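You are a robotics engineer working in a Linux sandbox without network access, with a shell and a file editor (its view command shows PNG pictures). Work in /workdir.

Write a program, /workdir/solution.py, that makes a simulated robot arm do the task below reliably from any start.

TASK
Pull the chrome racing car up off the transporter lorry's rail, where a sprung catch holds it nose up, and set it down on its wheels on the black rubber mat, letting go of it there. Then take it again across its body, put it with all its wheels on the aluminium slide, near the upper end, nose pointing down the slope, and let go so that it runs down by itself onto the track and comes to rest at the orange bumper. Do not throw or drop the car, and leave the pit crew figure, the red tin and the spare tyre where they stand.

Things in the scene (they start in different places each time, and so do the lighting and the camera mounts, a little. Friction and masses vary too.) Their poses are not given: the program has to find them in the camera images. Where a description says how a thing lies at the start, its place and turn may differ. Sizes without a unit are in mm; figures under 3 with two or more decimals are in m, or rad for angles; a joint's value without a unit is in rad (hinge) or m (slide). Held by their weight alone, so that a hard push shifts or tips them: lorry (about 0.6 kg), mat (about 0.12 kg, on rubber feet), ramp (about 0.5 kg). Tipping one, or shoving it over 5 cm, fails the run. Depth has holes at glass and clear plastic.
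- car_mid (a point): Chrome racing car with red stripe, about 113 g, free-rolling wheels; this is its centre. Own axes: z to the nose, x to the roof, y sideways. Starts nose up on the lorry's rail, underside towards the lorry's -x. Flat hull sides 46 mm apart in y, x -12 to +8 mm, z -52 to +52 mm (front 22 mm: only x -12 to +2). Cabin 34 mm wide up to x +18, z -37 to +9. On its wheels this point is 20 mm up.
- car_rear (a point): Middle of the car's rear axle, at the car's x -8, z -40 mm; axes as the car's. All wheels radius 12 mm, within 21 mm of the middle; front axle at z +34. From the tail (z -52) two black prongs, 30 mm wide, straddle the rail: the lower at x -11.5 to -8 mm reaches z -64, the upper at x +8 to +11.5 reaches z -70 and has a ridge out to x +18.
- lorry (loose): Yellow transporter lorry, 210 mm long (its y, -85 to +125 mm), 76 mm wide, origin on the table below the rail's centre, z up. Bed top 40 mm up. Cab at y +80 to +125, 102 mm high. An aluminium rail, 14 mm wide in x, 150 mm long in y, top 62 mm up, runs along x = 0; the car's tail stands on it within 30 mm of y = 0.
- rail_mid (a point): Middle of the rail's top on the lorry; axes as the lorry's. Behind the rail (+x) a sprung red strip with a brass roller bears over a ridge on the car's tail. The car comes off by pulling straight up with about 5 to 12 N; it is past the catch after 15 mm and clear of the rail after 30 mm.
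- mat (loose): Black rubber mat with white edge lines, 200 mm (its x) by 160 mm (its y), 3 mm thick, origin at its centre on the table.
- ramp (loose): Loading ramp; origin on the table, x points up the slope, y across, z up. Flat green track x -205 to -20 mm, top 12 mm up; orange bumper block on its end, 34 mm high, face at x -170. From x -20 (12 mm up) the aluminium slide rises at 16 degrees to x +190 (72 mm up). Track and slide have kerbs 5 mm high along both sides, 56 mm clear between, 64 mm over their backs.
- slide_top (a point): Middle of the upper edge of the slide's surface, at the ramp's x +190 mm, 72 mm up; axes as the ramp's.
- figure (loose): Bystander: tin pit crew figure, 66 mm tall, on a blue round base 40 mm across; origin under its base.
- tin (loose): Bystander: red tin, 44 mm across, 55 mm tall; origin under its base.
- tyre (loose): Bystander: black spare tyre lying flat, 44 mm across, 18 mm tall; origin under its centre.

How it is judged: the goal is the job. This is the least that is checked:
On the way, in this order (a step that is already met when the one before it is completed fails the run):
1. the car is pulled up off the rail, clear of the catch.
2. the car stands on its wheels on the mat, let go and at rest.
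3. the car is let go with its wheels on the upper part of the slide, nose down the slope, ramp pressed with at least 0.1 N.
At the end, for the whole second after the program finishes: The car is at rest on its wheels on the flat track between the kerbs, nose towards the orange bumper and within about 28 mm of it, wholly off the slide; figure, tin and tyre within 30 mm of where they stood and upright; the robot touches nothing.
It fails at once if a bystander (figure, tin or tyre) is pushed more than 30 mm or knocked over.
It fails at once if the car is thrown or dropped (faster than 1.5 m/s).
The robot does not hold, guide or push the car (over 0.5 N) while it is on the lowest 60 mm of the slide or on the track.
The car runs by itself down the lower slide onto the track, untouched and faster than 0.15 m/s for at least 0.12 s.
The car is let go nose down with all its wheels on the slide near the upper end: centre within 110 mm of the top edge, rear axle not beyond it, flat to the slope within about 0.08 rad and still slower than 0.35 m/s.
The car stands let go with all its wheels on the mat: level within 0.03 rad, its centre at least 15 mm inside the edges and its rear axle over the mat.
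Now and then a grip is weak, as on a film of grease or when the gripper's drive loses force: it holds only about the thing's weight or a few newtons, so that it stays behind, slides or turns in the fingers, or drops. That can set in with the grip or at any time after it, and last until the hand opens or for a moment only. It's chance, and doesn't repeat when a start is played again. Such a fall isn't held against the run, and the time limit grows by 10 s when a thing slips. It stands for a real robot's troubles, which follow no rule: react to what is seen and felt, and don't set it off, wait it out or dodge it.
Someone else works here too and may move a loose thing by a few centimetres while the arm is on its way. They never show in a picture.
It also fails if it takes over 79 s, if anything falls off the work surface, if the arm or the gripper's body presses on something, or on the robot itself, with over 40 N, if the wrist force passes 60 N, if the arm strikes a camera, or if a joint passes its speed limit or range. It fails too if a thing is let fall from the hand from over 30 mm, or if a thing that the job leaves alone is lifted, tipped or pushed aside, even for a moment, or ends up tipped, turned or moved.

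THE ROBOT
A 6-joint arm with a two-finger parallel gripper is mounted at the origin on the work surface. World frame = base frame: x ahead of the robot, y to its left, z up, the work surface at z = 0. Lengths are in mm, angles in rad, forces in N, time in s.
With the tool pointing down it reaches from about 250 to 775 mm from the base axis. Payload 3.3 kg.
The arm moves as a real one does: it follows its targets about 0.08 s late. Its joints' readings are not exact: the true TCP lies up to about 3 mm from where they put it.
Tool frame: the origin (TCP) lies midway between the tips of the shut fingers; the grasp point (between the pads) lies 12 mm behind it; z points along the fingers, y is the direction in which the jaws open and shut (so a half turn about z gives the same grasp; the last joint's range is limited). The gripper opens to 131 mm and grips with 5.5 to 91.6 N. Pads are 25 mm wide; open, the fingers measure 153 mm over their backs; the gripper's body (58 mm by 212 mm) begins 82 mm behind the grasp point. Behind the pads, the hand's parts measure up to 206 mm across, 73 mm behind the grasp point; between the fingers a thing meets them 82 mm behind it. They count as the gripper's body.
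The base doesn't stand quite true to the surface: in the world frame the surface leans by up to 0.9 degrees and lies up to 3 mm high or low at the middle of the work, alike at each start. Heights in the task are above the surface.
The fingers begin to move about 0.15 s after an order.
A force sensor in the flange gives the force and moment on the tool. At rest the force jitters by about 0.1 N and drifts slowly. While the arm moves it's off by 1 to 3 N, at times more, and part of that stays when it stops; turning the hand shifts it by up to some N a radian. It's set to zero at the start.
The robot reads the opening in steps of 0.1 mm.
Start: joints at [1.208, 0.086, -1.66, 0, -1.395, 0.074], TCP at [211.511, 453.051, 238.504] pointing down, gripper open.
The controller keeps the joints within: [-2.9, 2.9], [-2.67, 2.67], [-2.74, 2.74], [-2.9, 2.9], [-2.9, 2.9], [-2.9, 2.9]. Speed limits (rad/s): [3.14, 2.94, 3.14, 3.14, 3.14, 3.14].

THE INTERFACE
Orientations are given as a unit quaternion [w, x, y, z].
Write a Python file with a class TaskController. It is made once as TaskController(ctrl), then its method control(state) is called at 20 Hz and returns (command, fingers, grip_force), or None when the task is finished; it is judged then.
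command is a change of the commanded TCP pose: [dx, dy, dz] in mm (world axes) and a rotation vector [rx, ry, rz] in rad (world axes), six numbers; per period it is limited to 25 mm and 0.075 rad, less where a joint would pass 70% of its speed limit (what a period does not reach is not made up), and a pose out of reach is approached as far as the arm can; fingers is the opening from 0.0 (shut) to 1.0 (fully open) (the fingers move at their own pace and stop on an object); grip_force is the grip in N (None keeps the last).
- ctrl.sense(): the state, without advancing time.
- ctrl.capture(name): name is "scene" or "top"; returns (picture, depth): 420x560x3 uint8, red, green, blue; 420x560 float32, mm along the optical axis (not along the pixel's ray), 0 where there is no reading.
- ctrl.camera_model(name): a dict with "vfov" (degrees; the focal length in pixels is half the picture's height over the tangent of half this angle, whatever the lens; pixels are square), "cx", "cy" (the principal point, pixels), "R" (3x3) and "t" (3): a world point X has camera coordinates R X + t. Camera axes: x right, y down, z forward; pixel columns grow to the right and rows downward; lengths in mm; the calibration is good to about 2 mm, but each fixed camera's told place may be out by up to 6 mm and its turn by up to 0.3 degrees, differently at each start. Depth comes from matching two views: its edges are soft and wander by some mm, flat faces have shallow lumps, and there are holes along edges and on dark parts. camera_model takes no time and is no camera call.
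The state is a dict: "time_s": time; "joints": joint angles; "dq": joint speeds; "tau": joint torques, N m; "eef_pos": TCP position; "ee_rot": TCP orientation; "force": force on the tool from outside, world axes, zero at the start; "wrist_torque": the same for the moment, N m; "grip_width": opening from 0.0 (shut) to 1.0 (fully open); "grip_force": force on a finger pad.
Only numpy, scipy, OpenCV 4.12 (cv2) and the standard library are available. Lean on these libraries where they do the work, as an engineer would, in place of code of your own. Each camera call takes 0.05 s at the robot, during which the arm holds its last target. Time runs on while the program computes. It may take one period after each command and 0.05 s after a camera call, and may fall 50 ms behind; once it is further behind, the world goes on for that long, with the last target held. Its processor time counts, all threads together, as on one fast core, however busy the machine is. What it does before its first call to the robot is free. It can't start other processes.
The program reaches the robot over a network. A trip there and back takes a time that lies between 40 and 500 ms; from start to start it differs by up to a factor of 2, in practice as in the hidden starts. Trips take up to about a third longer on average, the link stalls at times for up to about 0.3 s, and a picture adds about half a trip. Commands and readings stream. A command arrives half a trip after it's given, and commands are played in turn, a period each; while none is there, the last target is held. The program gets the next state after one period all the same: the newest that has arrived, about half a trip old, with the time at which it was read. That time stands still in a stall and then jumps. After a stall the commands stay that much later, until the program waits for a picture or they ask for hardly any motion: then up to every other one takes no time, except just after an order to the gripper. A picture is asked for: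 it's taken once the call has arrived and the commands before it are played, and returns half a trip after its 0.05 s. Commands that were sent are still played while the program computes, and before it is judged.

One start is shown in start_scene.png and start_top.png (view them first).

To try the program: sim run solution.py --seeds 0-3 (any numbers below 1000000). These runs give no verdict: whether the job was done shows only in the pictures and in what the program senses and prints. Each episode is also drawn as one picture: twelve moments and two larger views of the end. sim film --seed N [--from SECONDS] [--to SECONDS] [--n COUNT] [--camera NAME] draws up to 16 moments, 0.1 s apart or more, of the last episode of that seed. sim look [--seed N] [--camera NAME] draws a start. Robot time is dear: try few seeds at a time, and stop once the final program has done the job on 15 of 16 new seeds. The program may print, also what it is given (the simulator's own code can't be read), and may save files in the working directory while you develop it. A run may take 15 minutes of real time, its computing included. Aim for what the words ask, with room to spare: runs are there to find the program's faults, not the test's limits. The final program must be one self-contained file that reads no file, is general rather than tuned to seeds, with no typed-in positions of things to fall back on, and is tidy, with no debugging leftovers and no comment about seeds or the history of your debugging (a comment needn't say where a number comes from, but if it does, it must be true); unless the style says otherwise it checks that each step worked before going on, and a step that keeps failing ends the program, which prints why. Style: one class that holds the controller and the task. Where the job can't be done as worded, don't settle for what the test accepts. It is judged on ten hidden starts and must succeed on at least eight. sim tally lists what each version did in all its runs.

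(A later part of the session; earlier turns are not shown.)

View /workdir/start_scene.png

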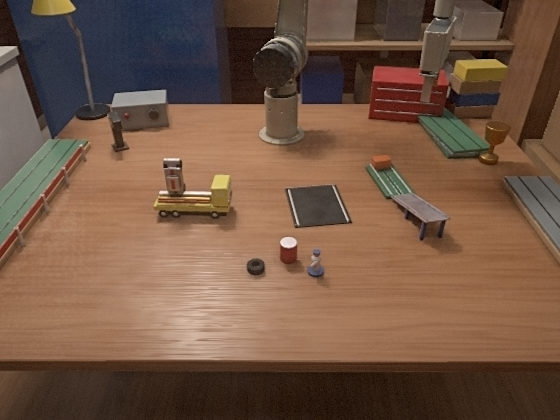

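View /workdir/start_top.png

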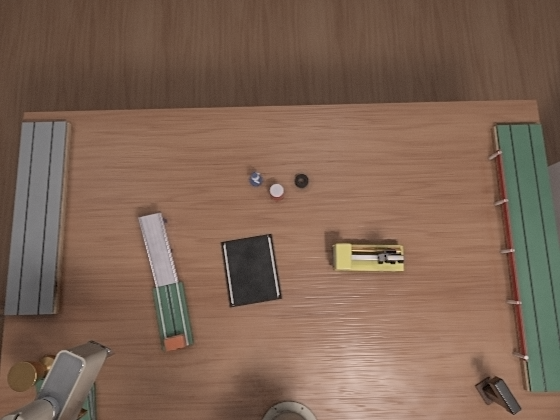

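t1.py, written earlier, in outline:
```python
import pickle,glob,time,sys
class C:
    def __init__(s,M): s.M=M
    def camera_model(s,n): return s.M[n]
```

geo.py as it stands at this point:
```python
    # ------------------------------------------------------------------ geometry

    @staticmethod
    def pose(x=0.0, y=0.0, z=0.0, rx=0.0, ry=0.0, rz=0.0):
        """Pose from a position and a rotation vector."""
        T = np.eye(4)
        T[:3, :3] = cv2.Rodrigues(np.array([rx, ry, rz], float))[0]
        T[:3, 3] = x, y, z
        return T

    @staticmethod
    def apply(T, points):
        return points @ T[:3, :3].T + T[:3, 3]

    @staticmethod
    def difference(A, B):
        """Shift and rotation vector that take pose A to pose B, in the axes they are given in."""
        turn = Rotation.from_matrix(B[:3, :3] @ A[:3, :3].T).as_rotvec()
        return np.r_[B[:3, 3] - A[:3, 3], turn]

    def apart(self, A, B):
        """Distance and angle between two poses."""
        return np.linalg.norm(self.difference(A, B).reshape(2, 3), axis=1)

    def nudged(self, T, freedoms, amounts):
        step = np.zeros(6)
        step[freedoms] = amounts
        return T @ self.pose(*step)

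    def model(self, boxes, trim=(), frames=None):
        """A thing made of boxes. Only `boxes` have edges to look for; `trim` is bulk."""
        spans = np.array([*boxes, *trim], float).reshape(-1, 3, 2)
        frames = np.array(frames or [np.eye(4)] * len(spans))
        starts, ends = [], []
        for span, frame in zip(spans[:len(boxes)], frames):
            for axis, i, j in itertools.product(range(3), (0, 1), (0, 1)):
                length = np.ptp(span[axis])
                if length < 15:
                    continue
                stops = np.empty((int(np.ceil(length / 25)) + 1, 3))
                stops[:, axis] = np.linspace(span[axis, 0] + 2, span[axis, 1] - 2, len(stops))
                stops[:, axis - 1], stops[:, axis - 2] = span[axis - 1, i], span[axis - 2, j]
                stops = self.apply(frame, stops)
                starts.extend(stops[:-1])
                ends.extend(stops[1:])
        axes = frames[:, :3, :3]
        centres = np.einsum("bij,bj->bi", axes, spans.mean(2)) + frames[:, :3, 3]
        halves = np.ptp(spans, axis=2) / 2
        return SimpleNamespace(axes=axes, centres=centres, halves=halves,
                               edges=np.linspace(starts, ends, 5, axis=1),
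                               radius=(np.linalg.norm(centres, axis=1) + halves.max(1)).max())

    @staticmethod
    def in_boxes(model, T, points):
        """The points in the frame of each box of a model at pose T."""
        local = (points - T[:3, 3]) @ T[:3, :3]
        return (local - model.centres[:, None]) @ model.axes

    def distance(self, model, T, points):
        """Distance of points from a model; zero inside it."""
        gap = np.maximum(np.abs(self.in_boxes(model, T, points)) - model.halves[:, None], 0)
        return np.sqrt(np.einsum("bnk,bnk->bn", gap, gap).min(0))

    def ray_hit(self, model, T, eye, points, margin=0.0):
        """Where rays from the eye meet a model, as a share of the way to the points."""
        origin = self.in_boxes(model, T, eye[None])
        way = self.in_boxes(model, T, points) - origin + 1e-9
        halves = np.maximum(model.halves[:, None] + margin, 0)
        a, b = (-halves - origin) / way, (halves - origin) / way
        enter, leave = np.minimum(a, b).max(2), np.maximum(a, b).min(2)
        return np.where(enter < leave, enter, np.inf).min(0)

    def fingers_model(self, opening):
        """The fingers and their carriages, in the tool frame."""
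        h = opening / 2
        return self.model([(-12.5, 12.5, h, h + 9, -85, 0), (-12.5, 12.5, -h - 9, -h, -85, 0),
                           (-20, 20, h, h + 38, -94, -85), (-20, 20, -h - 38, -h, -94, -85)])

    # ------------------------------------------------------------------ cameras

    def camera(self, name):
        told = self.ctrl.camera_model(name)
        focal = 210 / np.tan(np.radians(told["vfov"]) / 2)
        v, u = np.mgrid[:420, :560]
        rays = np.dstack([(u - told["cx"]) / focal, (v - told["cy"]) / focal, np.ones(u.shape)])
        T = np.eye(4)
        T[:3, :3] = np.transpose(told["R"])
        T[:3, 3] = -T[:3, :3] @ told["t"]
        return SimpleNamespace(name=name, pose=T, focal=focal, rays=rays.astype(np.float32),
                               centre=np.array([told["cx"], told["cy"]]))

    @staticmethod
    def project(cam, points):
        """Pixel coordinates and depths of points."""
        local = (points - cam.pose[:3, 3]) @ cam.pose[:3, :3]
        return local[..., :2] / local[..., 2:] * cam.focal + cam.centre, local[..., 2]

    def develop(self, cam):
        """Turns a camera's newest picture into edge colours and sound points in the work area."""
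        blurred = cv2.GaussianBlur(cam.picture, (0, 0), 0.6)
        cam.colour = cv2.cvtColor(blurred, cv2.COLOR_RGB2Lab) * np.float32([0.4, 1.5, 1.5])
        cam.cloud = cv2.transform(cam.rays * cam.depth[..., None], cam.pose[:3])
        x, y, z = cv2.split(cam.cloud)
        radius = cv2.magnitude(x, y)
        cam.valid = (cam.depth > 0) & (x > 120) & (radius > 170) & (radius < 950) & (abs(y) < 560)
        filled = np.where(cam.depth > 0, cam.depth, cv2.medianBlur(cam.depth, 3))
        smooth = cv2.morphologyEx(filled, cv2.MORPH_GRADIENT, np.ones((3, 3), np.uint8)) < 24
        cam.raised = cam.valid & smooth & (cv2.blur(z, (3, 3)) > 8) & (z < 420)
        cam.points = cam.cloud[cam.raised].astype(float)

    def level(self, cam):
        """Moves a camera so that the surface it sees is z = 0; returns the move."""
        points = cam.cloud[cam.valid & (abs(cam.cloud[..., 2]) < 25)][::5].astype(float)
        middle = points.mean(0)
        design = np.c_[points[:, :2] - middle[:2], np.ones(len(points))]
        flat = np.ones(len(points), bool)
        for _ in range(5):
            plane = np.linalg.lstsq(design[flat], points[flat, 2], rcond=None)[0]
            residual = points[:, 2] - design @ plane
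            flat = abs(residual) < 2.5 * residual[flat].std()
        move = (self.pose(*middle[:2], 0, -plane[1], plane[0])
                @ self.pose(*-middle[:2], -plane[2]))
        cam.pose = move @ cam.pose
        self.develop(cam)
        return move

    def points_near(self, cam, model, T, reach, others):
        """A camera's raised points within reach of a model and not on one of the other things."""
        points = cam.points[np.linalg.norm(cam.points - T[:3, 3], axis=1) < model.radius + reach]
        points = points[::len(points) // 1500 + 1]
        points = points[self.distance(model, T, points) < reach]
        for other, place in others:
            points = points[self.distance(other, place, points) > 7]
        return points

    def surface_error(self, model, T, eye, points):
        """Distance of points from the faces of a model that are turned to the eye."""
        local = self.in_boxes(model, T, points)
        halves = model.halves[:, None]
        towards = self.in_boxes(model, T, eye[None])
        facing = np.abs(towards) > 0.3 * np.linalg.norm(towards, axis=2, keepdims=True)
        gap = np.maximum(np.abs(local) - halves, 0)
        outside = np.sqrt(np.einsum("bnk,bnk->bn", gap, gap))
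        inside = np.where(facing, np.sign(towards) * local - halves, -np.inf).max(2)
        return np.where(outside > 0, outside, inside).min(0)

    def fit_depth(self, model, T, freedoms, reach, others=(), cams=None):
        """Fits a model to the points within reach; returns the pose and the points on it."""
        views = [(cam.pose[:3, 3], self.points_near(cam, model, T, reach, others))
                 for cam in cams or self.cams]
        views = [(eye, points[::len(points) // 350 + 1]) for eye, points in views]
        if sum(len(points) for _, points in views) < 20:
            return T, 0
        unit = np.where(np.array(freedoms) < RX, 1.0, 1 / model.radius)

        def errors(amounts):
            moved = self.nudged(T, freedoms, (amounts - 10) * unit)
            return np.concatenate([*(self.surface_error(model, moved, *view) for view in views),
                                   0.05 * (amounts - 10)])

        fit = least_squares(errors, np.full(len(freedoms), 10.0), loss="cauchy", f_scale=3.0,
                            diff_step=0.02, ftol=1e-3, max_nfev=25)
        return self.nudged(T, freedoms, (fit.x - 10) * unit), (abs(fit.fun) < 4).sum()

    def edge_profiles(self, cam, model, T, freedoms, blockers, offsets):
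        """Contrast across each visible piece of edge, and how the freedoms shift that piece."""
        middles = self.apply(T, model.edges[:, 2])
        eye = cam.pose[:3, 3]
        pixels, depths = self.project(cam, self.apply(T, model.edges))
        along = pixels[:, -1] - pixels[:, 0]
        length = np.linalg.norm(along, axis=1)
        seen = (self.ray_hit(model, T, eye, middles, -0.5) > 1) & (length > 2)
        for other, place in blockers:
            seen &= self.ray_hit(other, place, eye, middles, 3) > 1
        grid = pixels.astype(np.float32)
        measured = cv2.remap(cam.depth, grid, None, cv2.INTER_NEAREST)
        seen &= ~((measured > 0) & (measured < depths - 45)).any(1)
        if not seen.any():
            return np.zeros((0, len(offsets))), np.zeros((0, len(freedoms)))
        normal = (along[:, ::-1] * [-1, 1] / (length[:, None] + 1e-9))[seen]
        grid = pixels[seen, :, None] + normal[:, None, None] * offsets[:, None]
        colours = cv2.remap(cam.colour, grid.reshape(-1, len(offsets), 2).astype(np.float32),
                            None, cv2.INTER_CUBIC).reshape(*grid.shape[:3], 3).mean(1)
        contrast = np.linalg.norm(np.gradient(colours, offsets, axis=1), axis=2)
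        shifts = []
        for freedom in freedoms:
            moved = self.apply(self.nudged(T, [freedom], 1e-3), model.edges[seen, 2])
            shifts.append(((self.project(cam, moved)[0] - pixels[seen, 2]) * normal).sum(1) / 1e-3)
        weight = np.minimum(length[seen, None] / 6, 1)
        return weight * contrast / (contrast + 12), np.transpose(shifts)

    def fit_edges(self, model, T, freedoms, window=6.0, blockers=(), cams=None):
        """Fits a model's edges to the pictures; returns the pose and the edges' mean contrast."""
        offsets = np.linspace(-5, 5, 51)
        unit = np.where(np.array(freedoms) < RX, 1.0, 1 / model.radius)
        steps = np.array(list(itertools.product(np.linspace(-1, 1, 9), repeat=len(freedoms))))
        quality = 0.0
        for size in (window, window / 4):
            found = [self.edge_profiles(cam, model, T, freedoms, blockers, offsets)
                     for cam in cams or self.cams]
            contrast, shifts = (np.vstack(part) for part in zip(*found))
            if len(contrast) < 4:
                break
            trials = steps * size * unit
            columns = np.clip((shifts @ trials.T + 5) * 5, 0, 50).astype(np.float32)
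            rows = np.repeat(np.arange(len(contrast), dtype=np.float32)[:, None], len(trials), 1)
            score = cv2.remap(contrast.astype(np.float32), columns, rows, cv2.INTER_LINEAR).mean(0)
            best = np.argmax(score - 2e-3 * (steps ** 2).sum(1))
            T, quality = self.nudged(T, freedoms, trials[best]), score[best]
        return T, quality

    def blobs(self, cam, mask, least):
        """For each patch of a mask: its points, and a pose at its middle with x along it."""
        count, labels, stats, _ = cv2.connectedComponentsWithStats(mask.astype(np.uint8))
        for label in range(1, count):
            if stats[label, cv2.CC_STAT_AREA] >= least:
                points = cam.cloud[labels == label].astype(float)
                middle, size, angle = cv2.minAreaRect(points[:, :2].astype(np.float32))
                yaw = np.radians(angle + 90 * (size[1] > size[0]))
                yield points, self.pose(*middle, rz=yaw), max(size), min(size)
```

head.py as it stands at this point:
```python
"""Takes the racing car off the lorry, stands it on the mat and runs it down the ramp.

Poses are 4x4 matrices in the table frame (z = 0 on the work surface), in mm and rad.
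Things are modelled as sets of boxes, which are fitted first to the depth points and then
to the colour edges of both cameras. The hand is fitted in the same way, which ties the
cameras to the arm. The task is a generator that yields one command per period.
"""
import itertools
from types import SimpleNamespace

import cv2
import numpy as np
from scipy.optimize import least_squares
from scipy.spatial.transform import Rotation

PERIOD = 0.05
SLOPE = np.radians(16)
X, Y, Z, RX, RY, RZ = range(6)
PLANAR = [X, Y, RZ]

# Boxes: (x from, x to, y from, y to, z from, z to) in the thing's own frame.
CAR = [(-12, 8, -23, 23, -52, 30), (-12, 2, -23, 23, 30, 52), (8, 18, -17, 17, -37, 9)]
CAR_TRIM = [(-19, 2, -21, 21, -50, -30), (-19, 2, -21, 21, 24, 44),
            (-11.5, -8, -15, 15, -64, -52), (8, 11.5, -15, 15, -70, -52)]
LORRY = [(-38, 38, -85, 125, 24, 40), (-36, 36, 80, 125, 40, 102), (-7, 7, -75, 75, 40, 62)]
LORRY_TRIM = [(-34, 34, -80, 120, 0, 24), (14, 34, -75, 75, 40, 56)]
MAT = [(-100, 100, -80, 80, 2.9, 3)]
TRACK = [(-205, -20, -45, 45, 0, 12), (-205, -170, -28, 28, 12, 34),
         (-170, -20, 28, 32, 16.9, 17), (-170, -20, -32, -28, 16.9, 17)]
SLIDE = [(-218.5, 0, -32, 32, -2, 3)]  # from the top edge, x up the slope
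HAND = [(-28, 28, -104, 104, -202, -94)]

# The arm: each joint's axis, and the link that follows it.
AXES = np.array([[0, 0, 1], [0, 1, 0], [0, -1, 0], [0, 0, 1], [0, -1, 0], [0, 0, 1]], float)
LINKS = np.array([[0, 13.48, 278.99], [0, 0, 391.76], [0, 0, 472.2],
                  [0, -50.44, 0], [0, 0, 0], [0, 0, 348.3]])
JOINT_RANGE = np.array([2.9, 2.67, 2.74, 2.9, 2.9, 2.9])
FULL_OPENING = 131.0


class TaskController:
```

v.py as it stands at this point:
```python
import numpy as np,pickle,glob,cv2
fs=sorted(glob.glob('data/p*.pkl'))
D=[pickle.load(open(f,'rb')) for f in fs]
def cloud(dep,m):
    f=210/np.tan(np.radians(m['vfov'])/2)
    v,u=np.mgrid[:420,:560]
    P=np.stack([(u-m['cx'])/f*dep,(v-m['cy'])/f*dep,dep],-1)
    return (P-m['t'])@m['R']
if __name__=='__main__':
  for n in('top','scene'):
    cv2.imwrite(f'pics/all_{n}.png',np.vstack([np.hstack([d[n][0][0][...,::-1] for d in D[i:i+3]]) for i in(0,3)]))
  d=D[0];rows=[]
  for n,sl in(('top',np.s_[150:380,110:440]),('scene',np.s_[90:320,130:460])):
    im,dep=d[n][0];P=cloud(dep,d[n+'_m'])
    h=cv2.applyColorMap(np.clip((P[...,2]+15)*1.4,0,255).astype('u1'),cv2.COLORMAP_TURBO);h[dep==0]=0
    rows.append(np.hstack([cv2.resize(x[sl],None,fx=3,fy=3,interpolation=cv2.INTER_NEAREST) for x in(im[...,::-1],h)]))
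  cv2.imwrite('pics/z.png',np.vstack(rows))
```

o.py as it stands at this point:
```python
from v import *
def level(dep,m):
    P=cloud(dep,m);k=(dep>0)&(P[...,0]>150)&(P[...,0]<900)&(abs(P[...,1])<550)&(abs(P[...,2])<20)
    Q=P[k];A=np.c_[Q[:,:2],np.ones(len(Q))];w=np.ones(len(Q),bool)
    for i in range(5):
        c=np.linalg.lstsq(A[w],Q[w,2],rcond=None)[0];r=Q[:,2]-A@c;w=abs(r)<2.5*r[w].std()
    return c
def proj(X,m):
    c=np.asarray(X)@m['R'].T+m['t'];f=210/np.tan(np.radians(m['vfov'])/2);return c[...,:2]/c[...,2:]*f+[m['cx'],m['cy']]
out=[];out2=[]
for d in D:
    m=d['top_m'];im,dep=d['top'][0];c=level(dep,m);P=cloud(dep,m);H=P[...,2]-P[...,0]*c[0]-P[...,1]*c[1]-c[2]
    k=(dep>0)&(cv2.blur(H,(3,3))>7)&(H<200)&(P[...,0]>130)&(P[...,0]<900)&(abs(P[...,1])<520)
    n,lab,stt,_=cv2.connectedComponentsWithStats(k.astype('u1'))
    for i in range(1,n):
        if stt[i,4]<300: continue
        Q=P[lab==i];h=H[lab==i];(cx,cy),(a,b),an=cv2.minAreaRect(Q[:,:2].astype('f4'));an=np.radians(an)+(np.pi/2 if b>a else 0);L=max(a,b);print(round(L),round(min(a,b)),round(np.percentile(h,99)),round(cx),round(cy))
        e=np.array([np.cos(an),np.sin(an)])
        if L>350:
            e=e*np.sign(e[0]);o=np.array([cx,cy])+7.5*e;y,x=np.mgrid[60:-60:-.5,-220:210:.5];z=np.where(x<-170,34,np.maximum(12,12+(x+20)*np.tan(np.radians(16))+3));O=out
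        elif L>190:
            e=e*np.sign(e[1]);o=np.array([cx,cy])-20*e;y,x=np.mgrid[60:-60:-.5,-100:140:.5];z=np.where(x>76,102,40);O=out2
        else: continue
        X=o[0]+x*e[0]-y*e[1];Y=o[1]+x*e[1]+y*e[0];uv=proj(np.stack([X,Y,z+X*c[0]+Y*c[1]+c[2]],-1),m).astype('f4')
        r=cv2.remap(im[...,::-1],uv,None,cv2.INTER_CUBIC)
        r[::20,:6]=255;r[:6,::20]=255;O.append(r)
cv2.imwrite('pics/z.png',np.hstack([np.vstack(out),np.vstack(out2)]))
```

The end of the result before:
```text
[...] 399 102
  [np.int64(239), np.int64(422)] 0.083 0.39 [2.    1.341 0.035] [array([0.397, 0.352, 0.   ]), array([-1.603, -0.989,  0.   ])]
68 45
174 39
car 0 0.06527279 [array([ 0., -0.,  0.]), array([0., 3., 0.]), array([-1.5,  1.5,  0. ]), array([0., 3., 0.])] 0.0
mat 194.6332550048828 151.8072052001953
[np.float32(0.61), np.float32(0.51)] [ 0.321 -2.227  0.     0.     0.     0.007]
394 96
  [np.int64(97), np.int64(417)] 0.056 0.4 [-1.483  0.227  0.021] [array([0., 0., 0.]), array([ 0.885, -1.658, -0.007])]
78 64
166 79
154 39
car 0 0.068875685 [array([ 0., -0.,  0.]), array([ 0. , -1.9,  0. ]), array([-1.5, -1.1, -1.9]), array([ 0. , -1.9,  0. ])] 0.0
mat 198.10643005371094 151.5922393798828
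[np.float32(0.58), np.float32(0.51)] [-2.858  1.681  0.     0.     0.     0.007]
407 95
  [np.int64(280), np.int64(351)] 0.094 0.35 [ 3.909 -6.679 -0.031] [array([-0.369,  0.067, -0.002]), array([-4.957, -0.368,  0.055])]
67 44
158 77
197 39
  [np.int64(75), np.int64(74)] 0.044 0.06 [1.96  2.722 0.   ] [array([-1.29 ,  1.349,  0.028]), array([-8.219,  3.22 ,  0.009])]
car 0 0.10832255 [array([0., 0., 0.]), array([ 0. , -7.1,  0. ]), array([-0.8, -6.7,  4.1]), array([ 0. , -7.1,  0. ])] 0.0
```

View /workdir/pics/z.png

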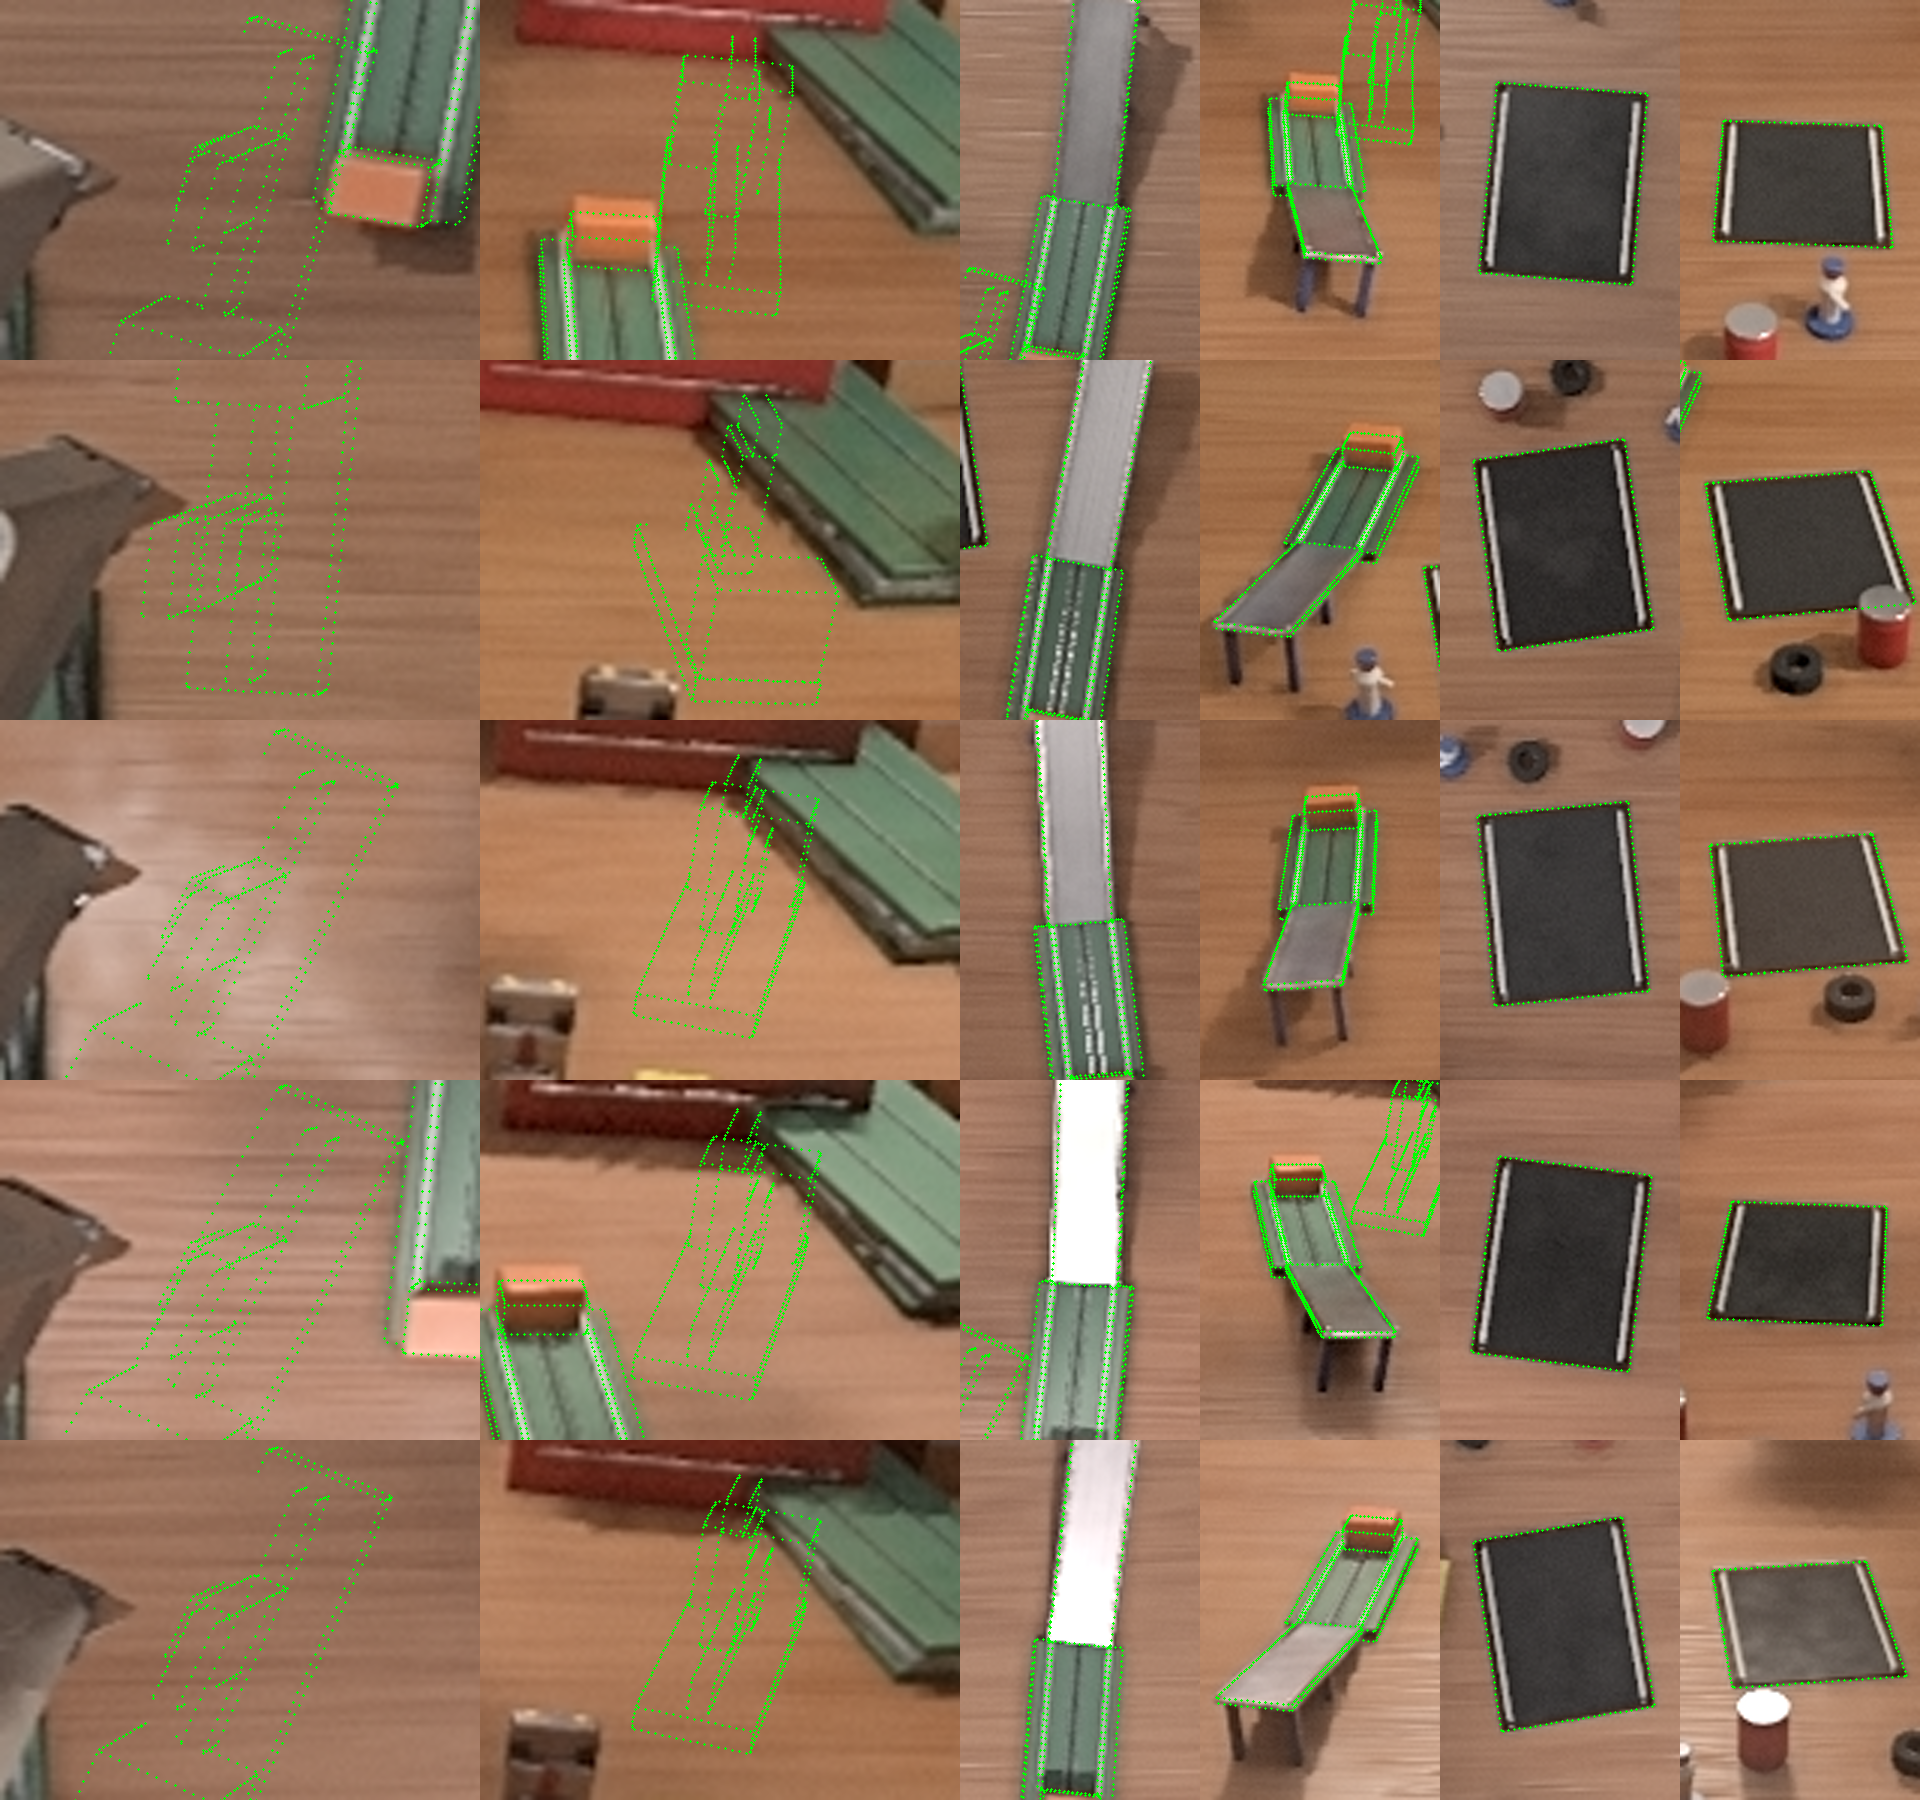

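```bash
cd /workdir; python3 - <<'E'
s=open('geo.py').read()
a=s.index('    def fit_edges(');b=s.index('    def blobs')
s=s[:a]+'''    def fit_edges(self, model, T, freedoms, window=8.0, blockers=(), cams=None):
        """Fits a model's edges to the pictures; returns the pose and the edges' mean contrast."""
        unit = np.where(np.array(freedoms) < RX, 1.0, 1 / model.radius)
        quality = 0.0
        for size in (window, 4.0, 1.2):
            span = np.ceil(size / 2 + 1)
            offsets = np.arange(-span, span + 0.1, 0.25)
            found = [self.edge_profiles(cam, model, T, freedoms, blockers, offsets)
                     for cam in cams or self.cams]
            contrast, shifts = (np.vstack(part).astype(np.float32) for part in zip(*found))
            if len(contrast) < 4:
                break
            line = np.linspace(-1, 1, int(np.clip(size / 2.5, 4, 15)) * 2 + 1)
            steps = np.reshape(np.meshgrid(*[line] * len(freedoms)), (len(freedoms), -1))
            trials = steps * size * unit[:, None]
            columns = ((shifts @ trials + span) * 4).astype(np.float32)
            rows = np.indices(columns.shape, np.float32)[0]
            score = cv2.remap(contrast, columns, rows, cv2.INTER_LINEAR).mean(0)
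            best = np.argmax(score - 2e-3 * (steps ** 2).sum(0))
            T, quality = self.nudged(T, freedoms, trials[:, best]), float(score[best])
        return T, quality

'''+s[b:]
s=s.replace('''        cam.raised = cam.valid & smooth & (cv2.blur(z, (3, 3)) > 8) & (z < 420)
        cam.points = cam.cloud[cam.raised].astype(float)''','''        cam.raised = cam.valid & (cv2.blur(z, (3, 3)) > 8)
        cam.points = cam.cloud[cam.raised & smooth & (z < 420)].astype(float)''')
open('geo.py','w').write(s)
s=open('head.py').read()
s=s.replace("MAT = [(-100, 100, -80, 80, 2.9, 3)]","MAT = [(-100, 100, -80, 80, 2.9, 3)]").replace("-28, 28, 12, 34","-28, 28, 12, 46")
open('head.py','w').write(s)
E
cat > t3.py <<'E'
from t1 import *
s=TaskController();R=[]
for f in sorted(glob.glob('data/p*.pkl')):
    d=pickle.load(open(f,'rb'));s.ctrl=C({n:d[n+'_m'] for n in('top','scene')});s.cams=[s.camera(n) for n in('top','scene')]
    for c in s.cams: c.picture,c.depth=d[c.name][0];s.develop(c);s.level(c)
    top=s.cams[0];mat=s.model(MAT);lorry=s.model(LORRY,LORRY_TRIM);car=s.model(CAR,CAR_TRIM)
    ramp=s.model(TRACK+SLIDE,frames=[np.eye(4)]*4+[s.pose(190,0,72,ry=-SLOPE)])
    L=top.colour[...,0];dark=cv2.morphologyEx((top.valid&(L<.6*np.median(L[top.valid]))&(top.colour[...,1]<1.5*134)&~top.raised).astype('u1'),cv2.MORPH_CLOSE,np.ones((3,3)))
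    for p,T,a,b in s.blobs(top,dark,500): Tm=T
    ms=[s.fit_edges(mat,Tm,PLANAR,14,cams=[c]) for c in s.cams]
    sh=s.pose(*s.difference(ms[1][0],ms[0][0])[:2]);s.cams[1].pose=sh@s.cams[1].pose;s.develop(s.cams[1])
    for p,T,a,b in s.blobs(top,top.raised&(top.cloud[...,2]<185),400):
        if a>350: m=ramp;o=s.pose(7.5)
        elif a>190: m=lorry;o=s.pose(rz=np.pi/2)@s.pose(0,-20)
        else: continue
        t=time.process_time()
        r=[s.fit_depth(m,T@s.pose(rz=k*np.pi)@o,PLANAR,30) for k in(0,1)];A=max(r,key=lambda x:x[1])[0]
        B,q=s.fit_edges(m,A,PLANAR,12);t=time.process_time()-t
        print(round(a),[int(x[1]) for x in r],round(t,3),round(q,2),s.difference(A,B)[[0,1,5]].round(3),[s.difference(B,s.fit_edges(m,B,PLANAR,cams=[c])[0])[[0,1,5]].round(3) for c in s.cams])
        if m is ramp: Tr=B
        else: Tl=B
    Tc=Tl@s.pose(0,0,114);A,n=s.fit_depth(car,Tc,[Y],45,[(lorry,Tl)]);B,q=s.fit_edges(car,A,[Y],blockers=[(lorry,Tl)]);B2,q=s.fit_edges(car,A,[X,Y,Z],blockers=[(lorry,Tl)]);A2,_=s.fit_depth(car,B,[X,Z,RY],12,[(lorry,Tl)])
    print('  car',n,q,[ (np.linalg.inv(Tc)@x)[:3,3].round(1) for x in(A,B,B2,A2)],s.difference(Tc,A2)[4].round(3))
    rng=np.random.default_rng(0)
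    for m,T in((mat,ms[0][0]),(lorry,Tl),(ramp,Tr)):
      e=[];t=time.process_time()
      for k in range(8):
        an=rng.uniform(0,6.3);T0=T@s.pose(40*np.cos(an),40*np.sin(an),rz=rng.uniform(-.15,.15))
        if m is mat: B,q=s.fit_edges(m,T0,PLANAR,45)
        else: B,q=s.fit_edges(m,s.fit_depth(m,s.fit_depth(m,T0,PLANAR,50)[0],PLANAR,20)[0],PLANAR,12)
        e.append(s.apart(B,T)[0])
      print('    track',np.round(e,1),round((time.process_time()-t)/8,3))
    B=s.fit_edges(car,A,[Y],blockers=[(lorry,Tl)])[0]
    it=[(ramp,Tr),(lorry,Tl),(car,B),(mat,ms[0][0])]
    R.append(np.hstack([draw(s,c,it,T[:3,3]+[0,0,z],h,k) for T,z,h,k in((Tl,70,(48,36),5),(Tr,30,(40,60),3),(Tm,0,(40,60),3)) for c in s.cams]))
cv2.imwrite('pics/z.png',np.vstack(R[:5]))
E
OMP_NUM_THREADS=1 OPENBLAS_NUM_THREADS=1 python3 t3.py
```

View /workdir/pics/z.png

```text
229 [222, 458] 0.063 0.41 [ 2.855  2.176 -0.019] [array([ 0.083, -1.998,  0.   ]), array([0., 0., 0.])]
427 [154, 421] 0.071 0.38 [ 2.529 -4.304 -0.023] [array([ 0.   ,  0.   , -0.005]), array([-0.123, -0.992, -0.005])]
  car 163 0.3562511205673218 [array([ 0., -0.,  0.]), array([ 0., -7.,  0.]), array([-1., -7., -3.]), array([-3.9, -7. , -5.2])] 0.026
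    track [0.8 5.7 1.5 0.8 0.7 5.5 5.5 0.8] 0.068
    track [ 0.7  0.5  0.5  0.2  1.1 18.8  0.7  0.2] 0.057
    track [0.5 5.9 0.2 0.8 3.8 0.3 0.5 0.7] 0.061
428 [205, 475] 0.089 0.44 [-8.075  0.195 -0.028] [array([ 0.984, -0.177,  0.   ]), array([0., 0., 0.])]
262 [173, 449] 0.054 0.4 [ 3.269 -0.448 -0.019] [array([-0.153, -0.988,  0.   ]), array([ 0.988, -0.153,  0.012])]
  car 242 0.41195568442344666 [array([0. , 6.8, 0. ]), array([0. , 2.4, 0. ]), array([-1. ,  2.2, -3. ]), array([-2.8,  2.4, -2.4])] -0.019
    track [0.8 6.2 0.4 0.5 0.7 0.2 0.4 0.2] 0.053
    track [21.2  0.5  0.5  0.3  0.3 20.7  0.4  0.1] 0.062
    track [0.6 0.1 0.4 0.3 0.1 0.2 0.5 0.2] 0.067
426 [422, 122] 0.09 0.42 [-5.88  -1.447  0.018] [array([0., 0., 0.]), array([-0.028,  0.299,  0.001])]
248 [188, 348] 0.051 0.46 [-4.215 -3.534 -0.087] [array([ 0.057,  0.295, -0.006]), array([-0.074, -0.393,  0.   ])]
  car 108 0.413453608751297 [array([ 0., 10.,  0.]), array([ 0., 18.,  0.]), array([-0.6, 18. ,  0.7]), array([-5.8, 18. , -2.9])] 0.075
    track [0.3 6.3 0.3 0.2 0.8 2.4 1.  0.3] 0.052
    track [ 1.3  0.3  0.3  0.4  0.1 20.5  0.3  0.5] 0.058
    track [0.4 0.2 0.5 0.3 0.3 0.4 0.5 0.3] 0.077
436 [111, 410] 0.063 0.41 [-8.202e+00 -5.721e+00 -5.000e-03] [array([1.038, 0.96 , 0.005]), array([-1.998,  0.078,  0.   ])]
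229 [217, 331] 0.044 0.46 [-0.991  6.525  0.037] [array([ 0.184, -0.983,  0.   ]), array([ 0.799,  1.167, -0.012])]
  car 135 0.3991107642650604 [array([0. , 0.4, 0. ]), array([ 0. , 13.6,  0. ]), array([-4. , 13.6, -2. ]), array([-2.7, 13.6, -4.9])] 0.032
    track [0.3 5.9 0.1 0.2 0.7 5.8 5.5 0.3] 0.049
    track [27.6  0.4  0.6  0.1  0.1 21.2  0.4  0.3] 0.044
    track [1.1 1.  0.9 0.6 0.7 2.9 0.9 1. ] 0.042
436 [86, 425] 0.035 0.4 [-2.931  0.707  0.003] [array([0.134, 0.991, 0.005]), array([ 0.992, -0.125,  0.009])]
253 [184, 407] 0.029 0.41 [ 1.353 -4.236 -0.019] [array([0., 0., 0.]), array([-2.026,  0.046, -0.012])]
  car 172 0.3935820162296295 [array([ 0. , 10.3,  0. ]), array([ 0. , 23.5,  0. ]), array([-1. , 23.5,  1. ]), array([-3.6, 23.5, -3.8])] 0.056
    track [0.6 5.9 0.7 0.2 0.8 0.2 0.4 0.3] 0.052
    track [ 9.7  0.6  0.5  0.6 12.6 22.1  0.5  3.7] 0.032
    track [0.1 1.3 0.5 0.6 0.8 0.8 0.7 0.7] 0.055
429 [211, 450] 0.064 0.39 [-5.857 -5.2   -0.032] [array([ 0.295, -0.055,  0.   ]), array([-4.917,  0.908,  0.009])]
235 [190, 378] 0.026 0.42 [ 0.21   7.308 -0.022] [array([0.204, 2.291, 0.   ]), array([ 0.907, -1.085, -0.006])]
  car 168 0.36905112862586975 [array([-0.,  0.,  0.]), array([-0.,  7.,  0.]), array([-0.,  7.,  2.]), array([-2.8,  7. , -2.8])] 0.002
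    track [0.3 5.3 5.7 0.2 0.3 0.3 0.2 0.3] 0.042
    track [0.3 0.5 0.2 0.4 0.4 0.2 0.2 0.3] 0.041
    track [0.6 2.3 4.1 0.4 2.2 0.4 2.8 1.4] 0.045
```

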